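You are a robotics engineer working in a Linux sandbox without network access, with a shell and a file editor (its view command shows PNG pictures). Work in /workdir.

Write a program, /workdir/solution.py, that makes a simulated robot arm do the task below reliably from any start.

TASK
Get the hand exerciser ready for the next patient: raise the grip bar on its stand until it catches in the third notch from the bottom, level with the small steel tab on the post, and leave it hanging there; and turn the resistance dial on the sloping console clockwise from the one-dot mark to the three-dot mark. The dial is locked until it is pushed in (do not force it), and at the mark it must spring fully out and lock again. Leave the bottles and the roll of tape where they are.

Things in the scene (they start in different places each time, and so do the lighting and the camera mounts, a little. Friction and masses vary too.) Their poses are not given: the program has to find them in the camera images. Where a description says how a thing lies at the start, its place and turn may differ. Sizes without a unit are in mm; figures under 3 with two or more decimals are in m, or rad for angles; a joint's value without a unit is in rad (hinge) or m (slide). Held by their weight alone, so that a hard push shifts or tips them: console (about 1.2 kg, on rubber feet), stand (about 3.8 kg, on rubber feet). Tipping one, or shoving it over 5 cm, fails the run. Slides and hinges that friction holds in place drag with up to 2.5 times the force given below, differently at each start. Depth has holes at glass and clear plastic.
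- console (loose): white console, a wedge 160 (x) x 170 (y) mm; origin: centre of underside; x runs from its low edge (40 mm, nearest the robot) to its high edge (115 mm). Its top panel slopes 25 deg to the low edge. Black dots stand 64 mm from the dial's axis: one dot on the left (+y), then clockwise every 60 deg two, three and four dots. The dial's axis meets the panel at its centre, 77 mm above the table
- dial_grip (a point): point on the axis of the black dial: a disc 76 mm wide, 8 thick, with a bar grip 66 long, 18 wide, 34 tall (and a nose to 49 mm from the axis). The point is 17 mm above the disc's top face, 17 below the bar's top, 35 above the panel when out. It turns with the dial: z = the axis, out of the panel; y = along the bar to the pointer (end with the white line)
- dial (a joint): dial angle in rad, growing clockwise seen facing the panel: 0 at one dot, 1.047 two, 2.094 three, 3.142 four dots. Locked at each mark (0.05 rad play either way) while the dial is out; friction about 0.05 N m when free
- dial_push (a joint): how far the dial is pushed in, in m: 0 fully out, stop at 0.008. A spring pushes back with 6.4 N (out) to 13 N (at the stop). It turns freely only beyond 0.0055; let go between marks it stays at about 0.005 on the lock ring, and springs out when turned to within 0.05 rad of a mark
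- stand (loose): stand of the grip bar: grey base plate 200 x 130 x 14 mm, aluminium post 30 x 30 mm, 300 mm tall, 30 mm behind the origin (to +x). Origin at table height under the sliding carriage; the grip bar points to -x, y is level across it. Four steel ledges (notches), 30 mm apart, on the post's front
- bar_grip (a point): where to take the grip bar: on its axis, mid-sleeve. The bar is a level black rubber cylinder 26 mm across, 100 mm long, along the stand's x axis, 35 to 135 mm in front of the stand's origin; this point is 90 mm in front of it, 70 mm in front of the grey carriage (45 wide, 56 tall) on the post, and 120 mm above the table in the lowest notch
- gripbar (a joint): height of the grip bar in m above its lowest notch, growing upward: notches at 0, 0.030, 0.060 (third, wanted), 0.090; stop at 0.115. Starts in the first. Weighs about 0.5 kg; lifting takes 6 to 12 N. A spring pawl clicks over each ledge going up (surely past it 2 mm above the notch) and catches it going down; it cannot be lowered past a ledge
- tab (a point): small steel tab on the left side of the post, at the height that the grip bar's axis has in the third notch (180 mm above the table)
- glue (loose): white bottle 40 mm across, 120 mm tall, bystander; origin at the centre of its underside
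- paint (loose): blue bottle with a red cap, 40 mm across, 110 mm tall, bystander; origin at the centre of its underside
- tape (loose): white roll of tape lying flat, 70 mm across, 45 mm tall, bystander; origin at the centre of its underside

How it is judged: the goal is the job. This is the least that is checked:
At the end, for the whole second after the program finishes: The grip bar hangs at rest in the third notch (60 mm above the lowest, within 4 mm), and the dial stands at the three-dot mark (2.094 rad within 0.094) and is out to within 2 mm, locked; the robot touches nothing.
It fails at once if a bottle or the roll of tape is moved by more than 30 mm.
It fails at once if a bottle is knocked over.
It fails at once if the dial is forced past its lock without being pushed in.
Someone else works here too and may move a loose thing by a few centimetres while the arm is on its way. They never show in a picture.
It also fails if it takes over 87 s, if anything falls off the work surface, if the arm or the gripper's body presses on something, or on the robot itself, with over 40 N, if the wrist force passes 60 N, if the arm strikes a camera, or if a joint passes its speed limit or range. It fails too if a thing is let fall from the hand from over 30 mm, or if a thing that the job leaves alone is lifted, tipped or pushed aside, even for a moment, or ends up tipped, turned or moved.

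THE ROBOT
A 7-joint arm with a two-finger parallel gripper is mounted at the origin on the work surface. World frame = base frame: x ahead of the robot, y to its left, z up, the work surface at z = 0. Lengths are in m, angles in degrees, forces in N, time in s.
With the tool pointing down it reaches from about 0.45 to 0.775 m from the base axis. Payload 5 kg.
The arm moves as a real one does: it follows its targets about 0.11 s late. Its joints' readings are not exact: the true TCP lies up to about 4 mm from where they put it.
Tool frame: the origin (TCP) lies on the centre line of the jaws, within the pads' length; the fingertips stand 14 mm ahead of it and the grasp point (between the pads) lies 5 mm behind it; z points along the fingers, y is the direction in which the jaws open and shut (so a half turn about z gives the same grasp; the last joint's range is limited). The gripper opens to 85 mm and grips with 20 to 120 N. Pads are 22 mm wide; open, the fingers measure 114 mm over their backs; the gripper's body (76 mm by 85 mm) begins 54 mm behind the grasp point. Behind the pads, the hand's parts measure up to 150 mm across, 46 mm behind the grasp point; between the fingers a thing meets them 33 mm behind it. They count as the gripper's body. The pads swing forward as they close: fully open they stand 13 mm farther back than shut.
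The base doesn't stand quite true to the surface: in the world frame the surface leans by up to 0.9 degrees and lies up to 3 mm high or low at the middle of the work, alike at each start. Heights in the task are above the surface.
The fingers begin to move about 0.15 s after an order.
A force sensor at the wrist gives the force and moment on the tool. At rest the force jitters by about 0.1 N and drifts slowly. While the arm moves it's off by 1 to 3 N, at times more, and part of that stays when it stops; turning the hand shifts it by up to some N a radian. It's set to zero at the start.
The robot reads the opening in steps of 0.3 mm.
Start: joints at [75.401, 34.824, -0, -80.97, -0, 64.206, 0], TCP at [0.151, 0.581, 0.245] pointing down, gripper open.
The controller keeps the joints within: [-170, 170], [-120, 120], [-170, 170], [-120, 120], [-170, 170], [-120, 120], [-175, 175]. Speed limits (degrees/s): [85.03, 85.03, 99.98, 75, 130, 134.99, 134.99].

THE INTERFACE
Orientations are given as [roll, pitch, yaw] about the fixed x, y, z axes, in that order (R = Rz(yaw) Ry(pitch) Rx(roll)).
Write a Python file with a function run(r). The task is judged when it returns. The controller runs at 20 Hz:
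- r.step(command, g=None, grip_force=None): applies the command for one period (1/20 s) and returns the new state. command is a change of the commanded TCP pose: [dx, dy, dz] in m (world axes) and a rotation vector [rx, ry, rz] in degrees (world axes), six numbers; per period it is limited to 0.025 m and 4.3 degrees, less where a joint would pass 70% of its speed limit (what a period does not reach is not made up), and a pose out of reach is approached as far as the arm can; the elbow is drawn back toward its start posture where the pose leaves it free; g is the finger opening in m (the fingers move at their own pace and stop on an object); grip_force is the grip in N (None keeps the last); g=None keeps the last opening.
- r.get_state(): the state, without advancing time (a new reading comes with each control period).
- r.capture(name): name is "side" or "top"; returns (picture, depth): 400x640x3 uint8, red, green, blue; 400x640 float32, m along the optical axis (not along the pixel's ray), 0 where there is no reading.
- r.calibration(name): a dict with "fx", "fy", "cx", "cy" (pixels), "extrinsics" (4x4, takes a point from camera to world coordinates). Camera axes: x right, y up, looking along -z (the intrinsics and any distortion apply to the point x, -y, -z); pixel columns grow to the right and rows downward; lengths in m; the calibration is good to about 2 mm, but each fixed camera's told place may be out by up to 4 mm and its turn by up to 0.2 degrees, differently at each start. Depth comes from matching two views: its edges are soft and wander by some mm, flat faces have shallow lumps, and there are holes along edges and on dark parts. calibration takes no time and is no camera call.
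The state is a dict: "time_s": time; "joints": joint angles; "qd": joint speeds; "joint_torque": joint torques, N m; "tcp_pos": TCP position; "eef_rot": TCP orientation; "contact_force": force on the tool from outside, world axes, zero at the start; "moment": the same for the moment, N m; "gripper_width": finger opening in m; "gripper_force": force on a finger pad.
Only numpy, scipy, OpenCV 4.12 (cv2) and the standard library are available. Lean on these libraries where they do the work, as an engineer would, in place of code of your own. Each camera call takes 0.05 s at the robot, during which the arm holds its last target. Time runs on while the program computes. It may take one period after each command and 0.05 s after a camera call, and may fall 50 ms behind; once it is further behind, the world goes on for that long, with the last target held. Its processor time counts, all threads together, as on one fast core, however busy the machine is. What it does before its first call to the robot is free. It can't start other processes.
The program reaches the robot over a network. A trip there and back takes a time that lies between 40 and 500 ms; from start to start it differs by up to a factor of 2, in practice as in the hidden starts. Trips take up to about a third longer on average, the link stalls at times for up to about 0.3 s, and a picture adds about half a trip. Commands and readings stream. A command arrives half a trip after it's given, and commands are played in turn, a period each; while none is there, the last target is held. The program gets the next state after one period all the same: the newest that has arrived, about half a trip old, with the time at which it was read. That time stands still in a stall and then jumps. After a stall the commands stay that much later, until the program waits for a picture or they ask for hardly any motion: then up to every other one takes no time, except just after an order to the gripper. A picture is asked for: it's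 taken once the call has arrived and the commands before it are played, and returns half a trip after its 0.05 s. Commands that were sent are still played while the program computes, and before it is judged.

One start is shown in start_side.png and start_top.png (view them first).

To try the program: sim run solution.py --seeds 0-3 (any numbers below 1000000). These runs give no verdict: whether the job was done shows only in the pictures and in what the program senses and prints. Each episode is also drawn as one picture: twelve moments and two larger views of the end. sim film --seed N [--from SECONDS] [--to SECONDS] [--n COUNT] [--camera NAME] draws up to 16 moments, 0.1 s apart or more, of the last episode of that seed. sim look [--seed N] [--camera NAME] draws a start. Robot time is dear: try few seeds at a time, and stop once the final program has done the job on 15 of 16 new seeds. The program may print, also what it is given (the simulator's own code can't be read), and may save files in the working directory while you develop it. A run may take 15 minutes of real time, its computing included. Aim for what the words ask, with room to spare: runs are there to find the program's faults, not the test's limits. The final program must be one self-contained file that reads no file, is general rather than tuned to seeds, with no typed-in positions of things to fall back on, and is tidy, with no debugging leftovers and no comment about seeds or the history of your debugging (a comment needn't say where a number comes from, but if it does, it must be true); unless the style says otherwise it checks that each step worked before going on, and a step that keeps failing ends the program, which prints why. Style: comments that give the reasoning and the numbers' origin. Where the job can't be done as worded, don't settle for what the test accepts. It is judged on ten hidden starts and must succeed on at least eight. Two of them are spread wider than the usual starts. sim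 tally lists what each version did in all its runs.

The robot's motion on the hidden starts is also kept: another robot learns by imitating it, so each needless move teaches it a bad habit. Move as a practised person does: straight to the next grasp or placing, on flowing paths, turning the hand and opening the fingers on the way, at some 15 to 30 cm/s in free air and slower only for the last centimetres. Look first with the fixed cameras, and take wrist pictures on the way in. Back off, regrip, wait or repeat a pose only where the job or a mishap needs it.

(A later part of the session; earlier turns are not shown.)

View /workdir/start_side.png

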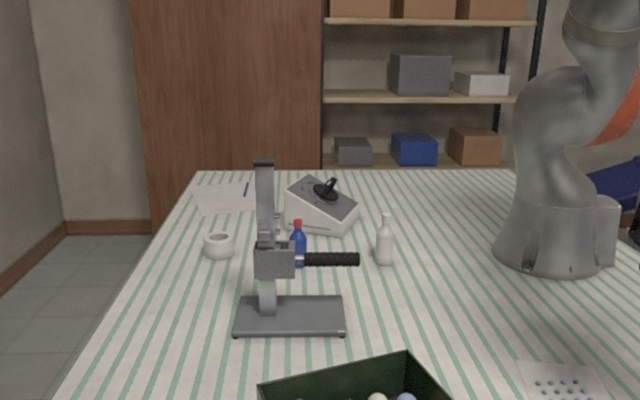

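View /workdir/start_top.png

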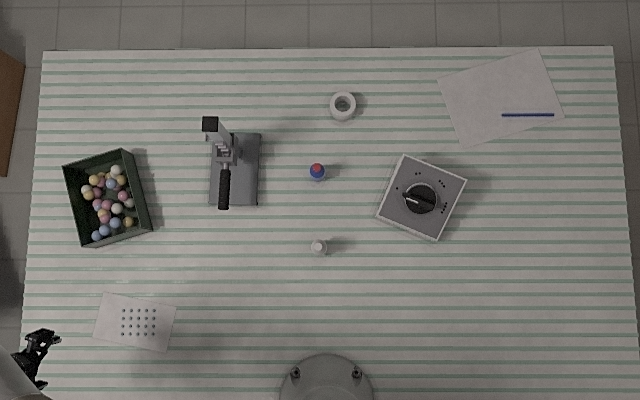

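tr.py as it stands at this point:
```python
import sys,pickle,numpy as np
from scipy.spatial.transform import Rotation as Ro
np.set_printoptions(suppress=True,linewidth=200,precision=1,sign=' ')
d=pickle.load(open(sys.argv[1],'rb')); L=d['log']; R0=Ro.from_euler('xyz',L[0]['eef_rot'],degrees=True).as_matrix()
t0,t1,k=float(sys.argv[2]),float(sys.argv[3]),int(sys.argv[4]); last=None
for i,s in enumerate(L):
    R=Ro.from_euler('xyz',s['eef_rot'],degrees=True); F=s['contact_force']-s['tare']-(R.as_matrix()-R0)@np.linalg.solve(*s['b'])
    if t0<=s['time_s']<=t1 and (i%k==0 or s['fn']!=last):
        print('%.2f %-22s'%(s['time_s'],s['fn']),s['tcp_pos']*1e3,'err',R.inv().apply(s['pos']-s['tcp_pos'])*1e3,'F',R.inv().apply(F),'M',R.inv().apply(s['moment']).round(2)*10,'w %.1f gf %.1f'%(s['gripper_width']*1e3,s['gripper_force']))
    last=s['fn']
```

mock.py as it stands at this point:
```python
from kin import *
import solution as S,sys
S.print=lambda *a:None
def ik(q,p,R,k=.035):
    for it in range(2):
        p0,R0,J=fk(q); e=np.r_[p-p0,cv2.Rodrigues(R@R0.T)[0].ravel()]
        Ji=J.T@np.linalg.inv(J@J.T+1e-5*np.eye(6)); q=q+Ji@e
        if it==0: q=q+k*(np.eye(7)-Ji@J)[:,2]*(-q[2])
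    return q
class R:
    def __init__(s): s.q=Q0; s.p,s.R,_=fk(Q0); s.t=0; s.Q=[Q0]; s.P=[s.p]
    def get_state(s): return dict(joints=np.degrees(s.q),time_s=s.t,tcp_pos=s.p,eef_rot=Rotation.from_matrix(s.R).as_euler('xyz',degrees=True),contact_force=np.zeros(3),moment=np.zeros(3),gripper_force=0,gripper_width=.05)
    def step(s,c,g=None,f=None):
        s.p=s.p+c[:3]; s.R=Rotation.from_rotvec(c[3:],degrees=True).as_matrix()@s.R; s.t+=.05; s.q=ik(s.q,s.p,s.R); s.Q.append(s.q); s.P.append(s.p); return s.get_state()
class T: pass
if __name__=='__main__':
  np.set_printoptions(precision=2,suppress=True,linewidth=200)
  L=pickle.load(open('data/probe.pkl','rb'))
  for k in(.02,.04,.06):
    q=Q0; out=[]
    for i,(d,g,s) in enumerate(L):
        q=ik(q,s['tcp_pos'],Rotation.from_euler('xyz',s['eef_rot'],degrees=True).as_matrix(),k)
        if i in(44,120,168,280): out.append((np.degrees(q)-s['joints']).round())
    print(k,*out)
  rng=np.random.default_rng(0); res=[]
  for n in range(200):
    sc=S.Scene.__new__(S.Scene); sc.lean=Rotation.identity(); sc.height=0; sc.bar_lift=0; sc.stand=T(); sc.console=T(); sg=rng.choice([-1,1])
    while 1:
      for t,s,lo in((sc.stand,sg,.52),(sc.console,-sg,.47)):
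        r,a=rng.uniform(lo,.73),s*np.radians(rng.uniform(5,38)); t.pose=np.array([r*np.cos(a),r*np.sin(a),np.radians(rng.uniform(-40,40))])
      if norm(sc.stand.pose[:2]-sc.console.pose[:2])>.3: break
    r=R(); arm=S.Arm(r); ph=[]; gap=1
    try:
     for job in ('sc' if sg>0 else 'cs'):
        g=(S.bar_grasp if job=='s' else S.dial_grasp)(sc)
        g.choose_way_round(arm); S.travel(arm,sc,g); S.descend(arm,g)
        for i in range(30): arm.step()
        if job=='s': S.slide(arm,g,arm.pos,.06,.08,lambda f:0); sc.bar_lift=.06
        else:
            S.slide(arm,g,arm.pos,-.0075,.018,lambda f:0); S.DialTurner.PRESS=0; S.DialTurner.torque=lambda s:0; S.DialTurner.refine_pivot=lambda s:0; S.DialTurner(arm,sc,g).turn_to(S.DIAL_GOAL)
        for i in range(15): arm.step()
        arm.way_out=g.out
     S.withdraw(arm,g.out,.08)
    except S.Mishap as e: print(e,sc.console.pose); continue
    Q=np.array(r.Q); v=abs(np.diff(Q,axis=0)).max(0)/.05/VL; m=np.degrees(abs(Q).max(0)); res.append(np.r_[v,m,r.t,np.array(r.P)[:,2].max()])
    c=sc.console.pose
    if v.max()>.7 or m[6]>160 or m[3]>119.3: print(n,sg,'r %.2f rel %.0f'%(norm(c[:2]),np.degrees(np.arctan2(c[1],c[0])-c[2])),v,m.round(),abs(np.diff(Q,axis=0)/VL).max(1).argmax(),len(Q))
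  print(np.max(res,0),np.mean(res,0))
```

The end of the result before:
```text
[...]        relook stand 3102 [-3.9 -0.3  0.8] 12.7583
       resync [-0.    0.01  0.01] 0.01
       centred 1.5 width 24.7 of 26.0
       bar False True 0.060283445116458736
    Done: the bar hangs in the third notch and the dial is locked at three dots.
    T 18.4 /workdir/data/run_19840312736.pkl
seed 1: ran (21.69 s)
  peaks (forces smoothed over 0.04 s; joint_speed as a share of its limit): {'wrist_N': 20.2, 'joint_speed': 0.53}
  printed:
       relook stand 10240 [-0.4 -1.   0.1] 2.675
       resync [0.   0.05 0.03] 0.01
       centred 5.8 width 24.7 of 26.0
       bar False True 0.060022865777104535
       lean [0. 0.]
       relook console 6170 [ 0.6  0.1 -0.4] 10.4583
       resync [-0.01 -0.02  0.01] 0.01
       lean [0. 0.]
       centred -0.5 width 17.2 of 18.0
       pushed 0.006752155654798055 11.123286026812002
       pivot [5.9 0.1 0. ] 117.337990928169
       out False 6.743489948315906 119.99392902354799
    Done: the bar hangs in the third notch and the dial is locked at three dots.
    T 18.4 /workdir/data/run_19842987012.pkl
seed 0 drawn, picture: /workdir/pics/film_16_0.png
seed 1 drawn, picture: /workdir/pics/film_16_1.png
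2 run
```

```bash
cd /workdir; python3 tr.py data/run_19842987012.pkl 2.5 19 2
```

View /workdir/pics/film_16_1.png

```text
2.73 follow<descend         [ 485.   309.2  175.9] err [ 0. -0.  0.] F [-0.1  0.1  0.1] M [ 0.1 -0.1  0. ] w 49.9 gf 0.0
2.77 follow<descend         [ 485.   309.3  175.9] err [-0.   0.1  0.6] F [-0. -0.  0.] M [-0. -0.  0.] w 49.9 gf 0.0
2.86 follow<descend         [ 485.   309.2  175.8] err [-0.   0.   3.9] F [ 0.2 -0.  -0. ] M [-0.   0.   0.1] w 49.9 gf 0.0
2.98 follow<descend         [ 485.   309.3  174.6] err [-0.   0.   9.8] F [-0.2 -0.1 -0.6] M [-0.1  0.   0. ] w 49.9 gf 0.0
3.07 follow<descend         [ 485.1  309.3  170.9] err [-0.1  0.1 15.4] F [ 0.1  0.  -0.7] M [ 0.   0.   0.1] w 49.9 gf 0.0
3.17 follow<descend         [ 485.   309.3  163.6] err [-0.1  0.  17.5] F [ 0.4 -0.1 -0.6] M [-0.   0.   0.1] w 49.9 gf 0.0
3.27 follow<descend         [ 484.9  309.3  153.7] err [-0.1  0.  17.1] F [ 0.9 -0.2  0.4] M [-0.   0.1  0. ] w 49.9 gf 0.0
3.38 follow<descend         [ 484.7  309.2  144.2] err [-0.   0.  16.2] F [ 0.2  0.1  0.3] M [-0.   0.   0.1] w 49.9 gf 0.0
3.48 follow<descend         [ 484.7  309.2  134.9] err [-0.   0.  12.2] F [ 0.7 -0.1  0.3] M [-0.1  0.  -0. ] w 49.9 gf 0.0
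3.58 follow<descend         [ 484.5  309.2  127.2] err [ 0.1  0.   6.2] F [ 0.4 -0.   1.1] M [-0.  -0.   0.1] w 49.9 gf 0.0
3.67 close_on<take          [ 484.5  309.1  122.6] err [ 0.1 -0.   1.7] F [ 0.4 -0.   0.9] M [-0.1 -0.   0. ] w 49.9 gf 0.0
3.77 close_on<take          [ 484.5  309.2  121.2] err [ 0.  -0.   0.3] F [ 0.6 -0.2  0.5] M [-0. -0.  0.] w 49.9 gf 0.0
3.88 close_on<take          [ 484.5  309.1  120.9] err [ 0. -0. -0.] F [-0.2 -0.2 -0.1] M [ 0. -0.  0.] w 49.1 gf 0.0
3.97 close_on<take          [ 484.5  309.2  120.9] err [-0.  0.  0.] F [ 0.1 -0.1  0. ] M [ 0.   0.   0.1] w 47.1 gf 0.0
4.07 close_on<take          [ 484.6  309.2  120.9] err [-0. -0.  0.] F [ 0.2 -0.1 -0. ] M [-0.  0. -0.] w 44.5 gf 0.0
4.17 close_on<take          [ 484.5  309.2  120.9] err [ 0.  0. -0.] F [ 0.  -0.1  0. ] M [ 0.  0.  0.] w 41.9 gf 0.0
4.28 close_on<take          [ 484.5  309.2  120.9] err [-0.  0.  0.] F [-0.  0.  0.] M [-0.   0.   0.1] w 39.0 gf 0.0
4.38 close_on<take          [ 484.5  309.1  120.9] err [ 0.  -0.1 -0. ] F [-0.7  8.1 -4.9] M [-17.1  -1.    0.1] w 36.7 gf 4.0
4.46 close_on<take          [ 484.7  308.5  121. ] err [-0.   4.2  0.1] F [-1.6 10.9 -7.5] M [-22.5  -3.3   0.4] w 35.3 gf 5.2
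4.57 close_on<take          [ 484.9  307.   121.1] err [-0.   3.6  0.2] F [ -1.9  10.9 -11.5] M [-26.   -3.9   0.3] w 32.1 gf 6.1
4.67 close_on<take          [ 485.3  304.4  121. ] err [-0.1  1.   0.1] F [ 0.   0.9  0.1] M [-0.3  0.   0. ] w 29.3 gf 0.0
4.78 close_on<take          [ 485.3  303.6  120.9] err [-0.   0.1  0. ] F [-0.1 -0.3 -0.1] M [-0.1 -0.   0. ] w 26.7 gf 0.0
4.86 close_on<take          [ 485.3  303.5  120.9] err [-0.   0.1  0. ] F [-0.7  0.2 -2.4] M [-0.8 -1.4  0.2] w 25.3 gf 16.9
4.97 close_on<take          [ 485.4  303.5  121. ] err [-0.   0.   0.1] F [-1.1  0.4 -3.9] M [-1.2 -2.1  0.3] w 24.7 gf 39.0
5.07 slide<raise_bar        [ 485.3  303.4  120.9] err [ 0.  -0.  -0.1] F [-1.1  0.5 -3.8] M [-1.2 -2.2  0.3] w 24.7 gf 39.0
5.17 slide<raise_bar        [ 485.4  303.4  121. ] err [-0.1 -0.  -2.6] F [-0.9  0.3 -3.2] M [-1.  -1.8  0.4] w 24.7 gf 39.0
5.28 slide<raise_bar        [ 485.3  303.4  121.5] err [ 0.  -0.  -8.6] F [ 3.1 -0.8 10.1] M [ 1.7  6.   0.3] w 24.7 gf 39.7
5.38 slide<raise_bar        [ 485.3  303.4  124.9] err [  0.1  -0.1 -12.7] F [ 3.1 -1.2 10.8] M [ 2.5  6.6  0.3] w 24.7 gf 39.7
5.47 slide<raise_bar        [ 485.4  303.4  131. ] err [  0.1  -0.  -14.1] F [ 2.3 -1.   9.8] M [ 2.2  4.7  0.3] w 24.7 gf 39.7
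5.58 slide<raise_bar        [ 485.4  303.5  138.1] err [  0.2   0.  -14.4] F [ 2.1 -1.   9.6] M [ 1.9  2.9  0.3] w 24.7 gf 39.7
5.67 slide<raise_bar        [ 485.5  303.4  144.9] err [  0.1  -0.  -15.1] F [ 2.9 -1.2 16.1] M [ 3.   5.8  0.4] w 24.7 gf 40.1
5.78 slide<raise_bar        [ 485.6  303.4  153. ] err [  0.1  -0.1 -14.4] F [ 1.8 -1.3  9.4] M [ 1.5  3.   0.4] w 24.7 gf 40.7
5.88 slide<raise_bar        [ 485.5  303.5  160.5] err [  0.1  -0.  -14.4] F [ 0.6 -0.7  9.5] M [ 1.4  1.4  0.4] w 24.7 gf 40.7
5.97 slide<raise_bar        [ 485.6  303.5  168. ] err [  0.1  -0.  -14.3] F [-0.1 -0.7  9.7] M [ 1.4  1.4  0.4] w 24.7 gf 40.7
6.07 slide<raise_bar        [ 485.6  303.5  174.7] err [  0.1  -0.  -12.3] F [ 2.8 -0.8 15.1] M [ 2.6  5.2  0.4] w 24.7 gf 40.1
6.17 slide<raise_bar        [ 485.7  303.5  182.3] err [ 0.1 -0.  -5.6] F [ 2.6 -0.7  9.2] M [ 0.8  4.   0.4] w 24.7 gf 40.7
6.27 slide<raise_bar        [ 485.7  303.5  186.2] err [ 0.1 -0.  -1.5] F [ 0.  -0.6  7.7] M [ 0.8  0.2  0.4] w 24.7 gf 40.8
6.38 slide<raise_bar        [ 485.7  303.5  187.5] err [ 0.   0.   0.8] F [ 0.5 -0.8  8.6] M [ 1.2  1.4  0.4] w 24.7 gf 40.8
6.46 slide<raise_bar        [ 485.7  303.5  187.4] err [ 0.  -0.1  2.3] F [ 0.  -0.6  4.3] M [ 0.8  0.5  0.4] w 24.7 gf 41.1
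6.58 slide<raise_bar        [ 485.7  303.5  186.3] err [ 0.   0.   2.9] F [ 0.1 -0.6  4.1] M [ 0.5  0.8  0.4] w 24.7 gf 41.2
6.67 slide<raise_bar        [ 485.7  303.5  184.7] err [ 0.  -0.   2.8] F [ 0.6 -0.2  4.4] M [ 0.5  1.4  0.4] w 24.7 gf 41.2
6.78 slide<raise_bar        [ 485.7  303.5  183.1] err [ 0.  -0.   1.7] F [ 0.8 -0.4  4.6] M [ 0.4  2.   0.4] w 24.7 gf 41.2
6.88 slide<raise_bar        [ 485.7  303.5  181.9] err [ 0.  -0.   0.5] F [ 1.3 -0.5  4.7] M [ 0.5  2.2  0.2] w 24.7 gf 41.2
6.97 slide<raise_bar        [ 485.6  303.5  181.3] err [ 0.1 -0.   0.1] F [ 1.1 -0.5  4.5] M [ 0.6  2.2  0.3] w 24.7 gf 41.2
7.07 slide<raise_bar        [ 485.7  303.5  181.3] err [ 0.  -0.   0.2] F [ 1.  -0.5  4.5] M [ 0.6  1.8  0.3] w 24.7 gf 41.2
7.17 slide<raise_bar        [ 485.7  303.5  181.1] err [ 0.  -0.   0.4] F [ 0.6 -0.3  3.4] M [ 0.3  1.   0.4] w 24.7 gf 41.3
7.27 slide<raise_bar        [ 485.6  303.5  181. ] err [ 0.   0.   0.5] F [-0.9  0.2 -1.5] M [-0.5 -1.9  0.4] w 24.7 gf 41.7
7.38 let_go<raise_bar       [ 485.7  303.5  180.8] err [ 0.  -0.   0.5] F [-2.6  0.7 -7.1] M [-1.7 -5.3  0.4] w 24.7 gf 42.3
7.47 let_go<raise_bar       [ 485.7  303.6  180.7] err [-0.   0.   0.4] F [ -3.7   1.3 -12. ] M [-2.9 -7.6  0.4] w 24.7 gf 42.7
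7.57 let_go<raise_bar       [ 485.7  303.6  180.7] err [-0.   0.   0.4] F [ -4.1   1.4 -12.7] M [-3.3 -8.2  0.4] w 24.7 gf 42.8
7.67 follow<travel          [ 485.7  303.6  180.3] err [-0.   0.  -0.1] F [ 0.   0.1  0. ] M [-0.  0.  0.] w 39.3 gf 0.0
7.78 follow<travel          [ 485.7  303.6  180.3] err [-0.   0.  -3.6] F [ 0.1 -0.  -0. ] M [-0.   0.1  0.1] w 54.0 gf 0.0
7.88 follow<travel          [ 485.6  303.5  181. ] err [  0.    0.1 -14.1] F [ 0.2 -0.2  1.1] M [ 0.   0.   0.1] w 55.4 gf 0.0
7.97 follow<travel          [ 485.6  303.5  185.1] err [  0.3   1.7 -29.8] F [ 0.5 -0.3  1.7] M [ 0.  -0.   0.1] w 43.0 gf 0.0
8.07 follow<travel          [ 485.8  303.2  197.9] err [  1.4  14.  -38.7] F [-0.9 -1.2  1.6] M [ 0.2 -0.  -0. ] w 41.9 gf 0.0
8.18 follow<travel          [ 486.8  300.1  217.8] err [  3.4  36.1 -28.2] F [-0.4 -3.  -0.1] M [ 1.7 -0.2  0. ] w 41.9 gf 0.0
8.27 follow<travel          [ 490.1  287.5  235.3] err [  4.9  50.4 -12.9] F [-0.6 -2.5 -2.4] M [ 1.3 -0.3  0. ] w 41.9 gf 0.0
8.38 follow<travel          [ 496.5  261.8  245.4] err [ 6.1 51.3 -3. ] F [ 0.2 -0.3 -3. ] M [ 0.1 -0.1 -0. ] w 41.9 gf 0.0
8.47 follow<travel          [ 502.6  235.3  247.8] err [  8.3  51.3   0. ] F [ 0.7 -0.2  1. ] M [-0.2 -0.1  0. ] w 41.9 gf 0.0
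8.57 follow<travel          [ 508.8  208.6  247.6] err [ 11.   50.8   1. ] F [ 1.1 -0.4  0.4] M [-0.4 -0.3  0.1] w 41.9 gf 0.0
8.68 follow<travel          [ 515.   181.9  246.2] err [ 14.2  50.    1.1] F [-0.4  0.5  1.2] M [-0.8 -0.4  0.1] w 41.9 gf 0.0
8.78 follow<travel          [ 521.2  155.2  244.3] err [ 17.9  48.9   0.7] F [ 0.7  0.5  0. ] M [-1.  -0.6  0.1] w 41.9 gf 0.0
8.87 follow<travel          [ 526.9  130.7  242.2] err [ 22.4  49.5   0.2] F [-0.2  1.3  0.1] M [-1.4 -0.6  0.2] w 41.9 gf 0.0
8.97 follow<travel          [ 533.1  104.2  239.7] err [26.7 47.4 -0.6] F [ 0.1  1.1  0.1] M [-1.7 -0.7  0.2] w 41.9 gf 0.0
9.07 follow<travel          [ 539.8   75.3  236.8] err [29.9 42.6 -1.3] F [-0.1  0.5  0.2] M [-2.2 -0.8  0.2] w 41.9 gf 0.0
9.18 follow<travel          [ 546.    48.8  234. ] err [33.7 39.7 -1.7] F [ 0.4 -0.6  0.2] M [-2.6 -0.7  0.3] w 41.9 gf 0.0
9.27 follow<travel          [ 551.7   24.4  231.5] err [38.7 38.3 -1.7] F [-0.1 -0.1  0.2] M [-2.9 -0.7  0.3] w 41.9 gf 0.0
9.38 follow<travel          [558.5  -4.4 228.4] err [40.5 32.9 -1.1] F [-0.1  1.3 -0.1] M [-3.3 -0.8  0.3] w 41.9 gf 0.0
9.47 follow<travel          [564.9 -30.9 225.1] err [ 43.2  29.2   0.2] F [-0.4  0.6  0.3] M [-3.7 -0.6  0.4] w 41.9 gf 0.0
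9.57 follow<travel          [571.  -55.2 221.7] err [ 47.1  27.    2.5] F [-0.5 -1.2 -0.7] M [-4.  -0.5  0.4] w 41.9 gf 0.0
9.68 follow<travel          [578.5 -83.5 216.7] err [ 46.6  22.3   6.2] F [ 0.7 -0.3  0.3] M [-4.3 -0.4  0.4] w 41.9 gf 0.0
9.78 follow<travel          [ 586.  -109.2  210.7] err [ 45.1  18.5  12.6] F [ 0.5 -0.2 -1.4] M [-4.5 -0.1  0.4] w 41.9 gf 0.0
9.87 follow<travel          [ 593.6 -131.9  203.2] err [ 36.2  13.2  21.3] F [ 1.1 -0.9 -1. ] M [-4.8  0.2  0.4] w 41.9 gf 0.0
9.97 follow<travel          [ 602.4 -152.6  191.9] err [ 17.6   6.   22.7] F [ 1.7  1.2 -0. ] M [-5.2  1.   0.5] w 41.9 gf 0.0
10.07 follow<travel          [ 610.3 -163.7  177.8] err [  4.7   1.4  12.7] F [ 2.1 -0.4  1.3] M [-5.1  1.   0.5] w 41.9 gf 0.0
10.49 follow<descend         [ 616.1 -165.7  165.5] err [ 0.   0.   0.1] F [ 0.1  0.1  0.1] M [-4.8 -0.   0.4] w 41.9 gf 0.0
10.60 follow<descend         [ 616.2 -165.8  165.5] err [-0.   0.   1.8] F [ 0.2 -0.   0. ] M [-4.8 -0.   0.4] w 41.9 gf 0.0
10.71 follow<descend         [ 616.3 -165.7  165.1] err [-0.   0.   6.7] F [ 0.2 -0.  -0.6] M [-4.8 -0.1  0.4] w 41.9 gf 0.0
10.81 follow<descend         [ 617.3 -165.1  162.8] err [-0.1  0.1 12.6] F [-0.3  0.2 -0.7] M [-4.8  0.   0.4] w 41.9 gf 0.0
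10.91 follow<descend         [ 619.5 -164.   157.4] err [-0.1  0.  16.2] F [-0.  -0.5 -0.8] M [-4.8 -0.1  0.5] w 41.9 gf 0.0
11.01 follow<descend         [ 622.5 -162.1  149.5] err [-0.   0.1 17. ] F [ 0.1  0.5 -0.3] M [-4.8  0.   0.4] w 41.9 gf 0.0
11.11 follow<descend         [ 625.8 -160.1  140.9] err [ 0.  -0.  16.9] F [ 0.   0.2 -0.5] M [-4.7 -0.   0.5] w 41.9 gf 0.0
11.21 follow<descend         [ 629.2 -158.1  132.4] err [  0.    0.   14.6] F [ 0.1 -0.1 -0.4] M [-4.8 -0.   0.4] w 41.9 gf 0.0
11.31 follow<descend         [ 632.3 -156.2  124.4] err [ 0.   0.   9.3] F [-0.7 -0.2  0.4] M [-4.8  0.   0.4] w 41.9 gf 0.0
11.41 follow<descend         [ 634.5 -154.9  118.7] err [ 0.1 -0.   3.6] F [ 0.2  0.1  1.5] M [-4.8 -0.1  0.4] w 41.9 gf 0.0
11.45 close_on<take          [ 635.1 -154.5  117.2] err [ 0.1 -0.   1.9] F [ 0.4  0.3  0.9] M [-4.8 -0.   0.4] w 41.9 gf 0.0
11.51 close_on<take          [ 635.5 -154.3  116.1] err [ 0.1 -0.   0.7] F [ 0.5  0.2  0.7] M [-4.8  0.   0.4] w 41.9 gf 0.0
11.61 close_on<take          [ 635.8 -154.2  115.5] err [ 0. -0.  0.] F [-0.1  0.2 -0. ] M [-4.8  0.   0.4] w 41.9 gf 0.0
11.71 close_on<take          [ 635.9 -154.2  115.5] err [ 0.  0.  0.] F [-0.   0.   0.1] M [-4.7  0.   0.4] w 40.2 gf 0.0
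11.80 close_on<take          [ 635.9 -154.2  115.5] err [-0. -0.  0.] F [-0.   0.1 -0.1] M [-4.7 -0.   0.4] w 38.2 gf 0.0
11.91 close_on<take          [ 635.8 -154.2  115.4] err [ 0. -0. -0.] F [-0.1 -0.   0.1] M [-4.8  0.   0.4] w 35.3 gf 0.0
12.01 close_on<take          [ 635.9 -154.2  115.5] err [ 0.  0.  0.] F [ 0.1  0.   0. ] M [-4.8 -0.   0.5] w 32.7 gf 0.0
12.10 close_on<take          [ 635.9 -154.2  115.5] err [ 0.  0.  0.] F [-0.   0.1  0.1] M [-4.8  0.   0.4] w 30.7 gf 0.0
12.21 close_on<take          [ 635.8 -154.2  115.5] err [ 0.  0.  0.] F [-0.1  0.1 -0. ] M [-4.8 -0.   0.4] w 27.8 gf 0.0
12.30 close_on<take          [ 635.9 -154.2  115.5] err [-0.   0.1  0. ] F [-0.  0.  0.] M [-4.8 -0.   0.4] w 25.8 gf 0.0
12.40 close_on<take          [ 635.9 -154.2  115.5] err [ 0.  0. -0.] F [-0.   0.  -0.1] M [-4.8 -0.   0.4] w 23.2 gf 0.0
12.50 close_on<take          [ 635.9 -154.2  115.5] err [ 0.  0.  0.] F [-0.1 -0.1  0.1] M [-4.9 -0.   0.4] w 20.7 gf 0.0
12.61 close_on<take          [ 636.1 -154.   115.7] err [ 0.  -0.1  0.1] F [-0.9 -4.5 -3.1] M [ 3.  -1.   1.3] w 17.8 gf 12.2
12.71 close_on<take          [ 636.1 -154.1  115.8] err [-0.  -0.2  0.2] F [-1.1 -3.1 -4.6] M [ 1.3 -2.4  1. ] w 17.2 gf 40.9
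12.81 slide<push_in          [ 636.3 -154.   115.8] err [-0.   0.   0.2] F [-1.4  0.8 -5.6] M [-7.5 -2.4  0.7] w 17.2 gf 41.1
12.91 slide<push_in          [ 636.3 -154.   115.8] err [-0.   0.   0.6] F [-1.4  0.9 -5.6] M [-7.4 -2.6  0.6] w 17.2 gf 41.1
13.01 slide<push_in          [ 636.3 -154.   115.6] err [-0.  -0.   1.8] F [-1.3  1.  -6. ] M [-7.6 -2.6  0.6] w 17.2 gf 41.1
13.11 slide<push_in          [ 636.5 -153.9  115.1] err [-0.1  0.   2.7] F [-1.7  0.8 -6.6] M [-7.7 -2.7  0.6] w 17.2 gf 41.1
13.21 slide<push_in          [ 637.  -153.6  114. ] err [-0.1  0.1  3. ] F [-1.4  0.6 -7.6] M [-7.3 -2.7  0.6] w 17.2 gf 41.2
13.30 slide<push_in          [ 637.5 -153.3  112.8] err [-0.1  0.   3.2] F [-1.7  0.5 -8.4] M [-7.3 -2.9  0.6] w 17.2 gf 41.4
13.41 slide<push_in          [ 638.  -153.   111.2] err [-0.1  0.   2.4] F [-1.5  1.2 -9.5] M [-7.8 -3.3  0.7] w 17.2 gf 41.6
13.51 slide<push_in          [ 638.5 -152.7  110. ] err [-0.1  0.   1.2] F [ -1.8   1.1 -10.7] M [-8.3 -3.4  0.6] w 17.2 gf 41.7
13.56 catch_up<push_in       [ 638.7 -152.5  109.6] err [-0.1  0.1  0.7] F [ -1.7   1.  -11.1] M [-8.1 -3.5  0.5] w 17.2 gf 41.8
13.61 turn_to<turn_dial      [ 638.9 -152.6  109.3] err [-0.1  0.1  0.5] F [ -1.7   1.1 -11.1] M [-8.  -3.6  0.6] w 17.2 gf 41.8
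13.71 turn_to<turn_dial      [ 638.9 -152.5  109.1] err [-0.1  0.1  0.3] F [ -2.    1.2 -11.4] M [-8.3 -4.   0.5] w 17.2 gf 41.8
13.81 turn_to<turn_dial      [ 638.9 -152.5  109.1] err [-0.1  0.   0.3] F [ -1.9   1.3 -11.3] M [-8.3 -4.1 -0.5] w 17.2 gf 41.7
13.91 turn_to<turn_dial      [ 639.  -152.4  109.1] err [-0.1  0.1  0.3] F [ -2.3  -0.  -11.2] M [-5.2 -4.9 -0.6] w 17.2 gf 41.7
14.01 turn_to<turn_dial      [ 639.1 -152.4  109.1] err [-0.1  0.1  0.3] F [ -2.2  -1.7 -11.4] M [-1.5 -5.2 -0.8] w 17.2 gf 41.7
14.11 turn_to<turn_dial      [ 639.3 -152.2  109.2] err [-0.1 -0.1  0.3] F [ -2.6  -4.6 -11.5] M [ 5.  -5.4 -0.9] w 17.2 gf 41.6
14.21 turn_to<turn_dial      [ 639.6 -152.2  109.4] err [-0.2 -0.6  0.4] F [ -2.6  -6.6 -11.7] M [ 9.7 -5.1 -1. ] w 17.2 gf 41.6
14.29 turn_to<turn_dial      [ 640.  -152.   109.6] err [-0.1 -0.9  0.4] F [ -2.9  -5.6 -11.9] M [ 7.9 -4.4 -0.9] w 17.2 gf 41.6
14.41 turn_to<turn_dial      [ 640.8 -151.9  109.9] err [-0.1 -0.8  0.4] F [ -2.2  -2.4 -11.6] M [ 2.1 -2.3 -0.8] w 17.2 gf 41.7
14.51 turn_to<turn_dial      [ 641.3 -151.8  110.1] err [-0.1 -0.9  0.4] F [ -1.8   0.1 -11. ] M [-1.5 -0.9 -0.7] w 17.2 gf 41.7
14.60 turn_to<turn_dial      [ 641.9 -151.8  110.2] err [-0.  -1.   0.4] F [ -1.2   0.7 -11.1] M [-3.5  0.2 -0.7] w 17.2 gf 41.7
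14.70 turn_to<turn_dial      [ 642.5 -151.8  110.4] err [ 0.  -0.9  0.4] F [ -0.4   1.3 -11.4] M [-4.5  1.2 -0.6] w 17.2 gf 41.7
14.80 turn_to<turn_dial      [ 643.  -152.   110.5] err [ 0.  -0.9  0.3] F [ -0.1   1.8 -11.5] M [-4.9  1.8 -0.6] w 17.2 gf 41.7
14.90 turn_to<turn_dial      [ 643.6 -152.2  110.7] err [ 0.1 -0.9  0.3] F [  0.2   2.2 -11.9] M [-4.8  1.8 -0.5] w 17.2 gf 41.7
15.01 turn_to<turn_dial      [ 644.1 -152.4  110.8] err [ 0.1 -0.9  0.3] F [  0.3   2.4 -12.4] M [-4.6  2.1 -0.5] w 17.2 gf 41.7
15.11 turn_to<turn_dial      [ 644.6 -152.7  110.9] err [ 0.1 -0.9  0.3] F [  0.5   3.  -12.1] M [-4.4  2.3 -0.5] w 17.2 gf 41.8
15.20 turn_to<turn_dial      [ 645. -153.  111.] err [ 0.1 -0.9  0.3] F [  0.9   3.4 -11.3] M [-4.1  2.3 -0.5] w 17.2 gf 41.8
15.31 turn_to<turn_dial      [ 645.5 -153.3  111.1] err [ 0.2 -0.9  0.3] F [  0.6   4.  -11.3] M [-3.6  2.7 -0.5] w 17.2 gf 41.8
15.40 turn_to<turn_dial      [ 645.9 -153.7  111.1] err [ 0.2 -0.9  0.3] F [  0.2   3.  -12.1] M [-3.2  2.9 -0.5] w 17.2 gf 41.8
15.50 turn_to<turn_dial      [ 646.2 -154.1  111.1] err [ 0.1 -1.   0.3] F [  0.8   3.5 -11.8] M [-2.7  3.4 -0.5] w 17.2 gf 41.8
15.61 turn_to<turn_dial      [ 646.6 -154.6  111.1] err [ 0.2 -0.9  0.3] F [  1.7   3.8 -12.6] M [-2.6  4.  -0.5] w 17.2 gf 41.9
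15.71 turn_to<turn_dial      [ 646.8 -155.   111.1] err [ 0.2 -1.   0.4] F [  2.2   4.3 -13.7] M [-2.6  4.5 -0.5] w 17.2 gf 42.0
15.80 turn_to<turn_dial      [ 647.  -155.4  111.1] err [ 0.3 -1.1  0.4] F [  2.1   4.  -13.6] M [-2.2  4.7 -0.5] w 17.2 gf 42.1
15.91 turn_to<turn_dial      [ 647.2 -155.9  111.1] err [ 0.3 -1.1  0.4] F [  2.5   3.9 -15. ] M [-1.8  5.4 -0.5] w 17.2 gf 42.2
16.01 turn_to<turn_dial      [ 647.4 -156.4  111.1] err [ 0.3 -1.   0.4] F [  2.8   3.4 -16.2] M [-1.5  6.  -0.6] w 17.2 gf 42.4
16.11 turn_to<turn_dial      [ 647.5 -156.9  111. ] err [ 0.3 -0.8  0.4] F [  4.3   3.4 -16.8] M [-1.1  6.5 -0.5] w 17.2 gf 42.5
16.20 turn_to<turn_dial      [ 647.6 -157.3  110.9] err [ 0.2 -0.4  0.4] F [  4.4   4.2 -17.4] M [-0.5  7.1 -0.5] w 17.2 gf 42.6
16.30 turn_to<turn_dial      [ 647.7 -157.6  110.9] err [ 0.3 -0.2  0.4] F [  4.3   3.9 -17.5] M [ 0.9  8.  -0.5] w 17.2 gf 42.7
16.35 slide<turn_dial        [ 647.7 -157.8  110.9] err [ 0.3  0.1  0.4] F [  4.3   3.1 -17.2] M [ 1.1  7.2 -0.6] w 17.2 gf 42.6
16.40 slide<turn_dial        [ 647.7 -157.8  110.8] err [ 0.2  0.1  0.2] F [  4.1   3.1 -16.8] M [ 1.6  7.2 -0.5] w 17.2 gf 42.6
16.51 slide<turn_dial        [ 647.7 -157.9  110.8] err [ 0.2  0.2 -0.4] F [  4.2   2.6 -16. ] M [ 2.3  6.9 -0.5] w 17.2 gf 42.5
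16.61 slide<turn_dial        [ 647.6 -157.9  110.9] err [ 0.2  0.2 -1.4] F [  3.5   1.6 -11.6] M [ 4.6  5.7 -0.5] w 17.2 gf 42.0
16.71 slide<turn_dial        [ 647.5 -157.9  111.2] err [ 0.2  0.1 -2.1] F [  3.2   1.6 -10.8] M [ 4.6  4.9 -0.6] w 17.2 gf 41.9
16.81 slide<turn_dial        [ 647.1 -158.1  112. ] err [ 0.1  0.1 -2.3] F [  3.2   1.9 -10.2] M [ 4.3  4.9 -0.6] w 17.2 gf 41.8
16.91 slide<turn_dial        [ 646.7 -158.4  113. ] err [ 0.1  0.1 -2.3] F [ 3.   1.8 -9.3] M [ 4.1  4.7 -0.6] w 17.2 gf 41.7
17.01 slide<turn_dial        [ 646.4 -158.6  114. ] err [ 0.1  0.1 -2.2] F [ 2.9  1.8 -8.6] M [ 4.2  4.3 -0.6] w 17.2 gf 41.6
17.10 slide<turn_dial        [ 646.  -158.8  114.8] err [ 0.1  0.1 -1.7] F [ 2.9  2.  -7.8] M [ 4.1  4.1 -0.6] w 17.2 gf 41.4
17.20 catch_up<turn_dial     [ 645.6 -159.   115.7] err [ 0.1  0.1 -0.7] F [ 2.9  2.  -6.9] M [ 4.1  4.1 -0.5] w 17.2 gf 41.3
17.31 let_go<turn_dial       [ 645.3 -159.1  116.3] err [ 0.1  0.1 -0. ] F [ 2.8  1.9 -6.4] M [ 4.2  4.1 -0.6] w 17.2 gf 41.3
17.41 let_go<turn_dial       [ 645.3 -159.2  116.5] err [ 0.1  0.1  0.1] F [ 2.8  1.9 -6.3] M [ 4.3  3.9 -0.6] w 17.2 gf 41.2
17.50 let_go<turn_dial       [ 645.3 -159.2  116.5] err [ 0.1  0.1  0.2] F [ 2.7  1.9 -6.2] M [ 4.3  3.9 -0.6] w 17.2 gf 41.2
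17.60 let_go<turn_dial       [ 645.2 -159.1  116.4] err [ 0.   0.   0.1] F [-0.3  0.5 -0.1] M [ 2.4  4.   0.4] w 23.2 gf 0.0
17.64 follow<withdraw        [ 645.3 -159.   116.4] err [ 0.  -0.  -0.1] F [-0.1  0.6  0. ] M [ 2.3  4.   0.3] w 29.3 gf 0.0
17.71 follow<withdraw        [ 645.3 -159.   116.3] err [ 0.  -0.  -1.2] F [-0.   0.6  0. ] M [ 2.2  4.1  0.4] w 39.3 gf 0.0
17.80 follow<withdraw        [ 645.3 -159.   116.3] err [ 0.  -0.  -8.1] F [ 0.   0.6  0.1] M [ 2.3  4.   0.4] w 47.9 gf 0.0
17.91 follow<withdraw        [ 645.  -159.1  117. ] err [ -0.   -0.1 -20.4] F [-0.1  0.7  1.1] M [ 2.3  4.   0.4] w 47.9 gf 0.0
18.00 follow<withdraw        [ 643.4 -159.9  120.6] err [ -0.1  -0.1 -31.5] F [ 0.   0.6  1.3] M [ 2.2  4.   0.4] w 47.9 gf 0.0
18.10 follow<withdraw        [ 639.7 -162.1  129.9] err [ -0.1  -0.1 -36.3] F [-0.7  0.6  1. ] M [ 2.3  4.   0.4] w 47.9 gf 0.0
18.21 follow<withdraw        [ 634.3 -165.4  144. ] err [ -0.   -0.  -35.6] F [-0.4  1.   0.3] M [ 2.2  4.1  0.3] w 47.9 gf 0.0
18.30 follow<withdraw        [ 629.5 -168.3  156.5] err [  0.1  -0.  -32.1] F [-0.4  1.1  0.4] M [ 2.3  4.   0.4] w 47.9 gf 0.0
18.41 follow<withdraw        [ 623.8 -171.7  171.1] err [  0.1   0.  -19.7] F [-0.9 -0.1 -0.4] M [ 2.3  4.   0.3] w 47.9 gf 0.0
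```

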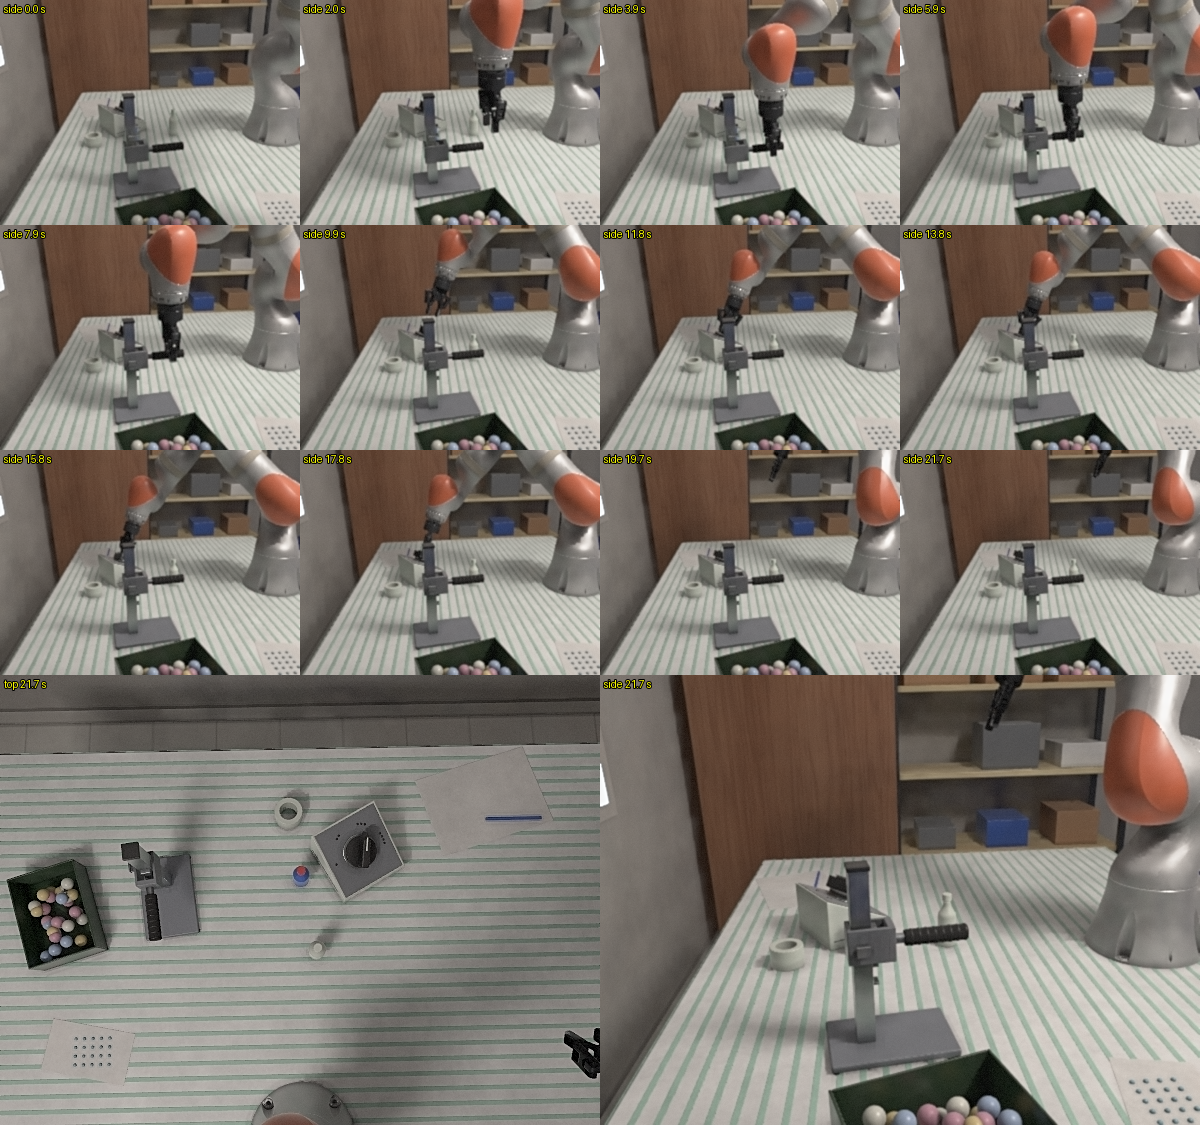

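```bash
cd /workdir; sed -e 's/g.choose_way_round(arm); /g.face(arm.rot); p1=g.last_joint_peak(arm); g.flip(); p2=g.last_joint_peak(arm); ph.append(np.degrees([p1,p2]).round()); g.choose_way_round(arm); /' -e 's/len(Q))$/len(Q),ph,np.degrees(Q[abs(Q[:,6]).argmax()]).round(),abs(Q[:,6]).argmax())/' -e 's/range(200)/range(70)/' mock.py > mock2.py; OMP_NUM_THREADS=1 python3 mock2.py | tail -n +4
```

```text
0 1 r 0.68 rel -44 [0.43 0.34 0.11 0.4  0.22 0.22 0.58] [ 75.  48.  18. 106.  53.  64. 171.] 26 341 [array([126.,  40.]), array([167., 305.])] [ -44.   46.   -1.  -88.   36.   36. -171.] 207
4 1 r 0.60 rel -69 [0.46 0.33 0.1  0.41 0.21 0.17 0.58] [ 75.  45.  17. 110.  50.  64. 200.] 31 346 [array([130.,  33.]), array([199., 338.])] [ -46.   43.   -2.  -93.   38.   46. -200.] 211
13 1 r 0.59 rel -37 [0.5  0.32 0.18 0.48 0.18 0.26 0.6 ] [ 75.  48.  21. 114.  57.  65. 163.] 158 339 [array([  6., 159.]), array([122., 112.])] [ -32.   39.   13. -106.   29.   21. -163.] 252
16 1 r 0.56 rel -56 [0.52 0.36 0.1  0.36 0.3  0.2  0.58] [ 75.  40.  17. 119.  57.  64. 196.] 25 330 [array([96., 64.]), array([190., 327.])] [ -31.   37.   -2. -105.   45.   37. -196.] 196
33 1 r 0.68 rel -46 [0.48 0.32 0.21 0.44 0.13 0.27 0.59] [ 75.  50.  23.  98.  49.  67. 164.] 173 345 [array([ 37., 202.]), array([144., 114.])] [ -38.   47.   11.  -88.   23.   33. -164.] 258
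the console stands too near the robot to turn its dial [ 0.43  0.19 -0.43]
64 1 r 0.66 rel -47 [0.44 0.33 0.11 0.35 0.23 0.19 0.58] [ 75.  46.  17. 107.  54.  64. 177.] 25 341 [array([128.,  36.]), array([173., 309.])] [ -43.   44.   -1.  -92.   38.   36. -177.] 207
66 1 r 0.64 rel -40 [0.43 0.29 0.11 0.41 0.24 0.21 0.57] [ 75.  48.  17. 104.  57.  65. 172.] 28 343 [array([142.,  24.]), array([166., 298.])] [ -41.   42.    1.  -98.   39.   29. -172.] 255
[  0.65   0.47   0.42   0.58   0.41   0.41   0.6   75.4   55.11  35.59 118.78  71.26  73.46 199.65  17.65   0.26] [  0.5    0.36   0.2    0.44   0.22   0.25   0.48  75.4   45.68  21.87 112.72  46.15  65.75 104.42  16.76   0.25]
```

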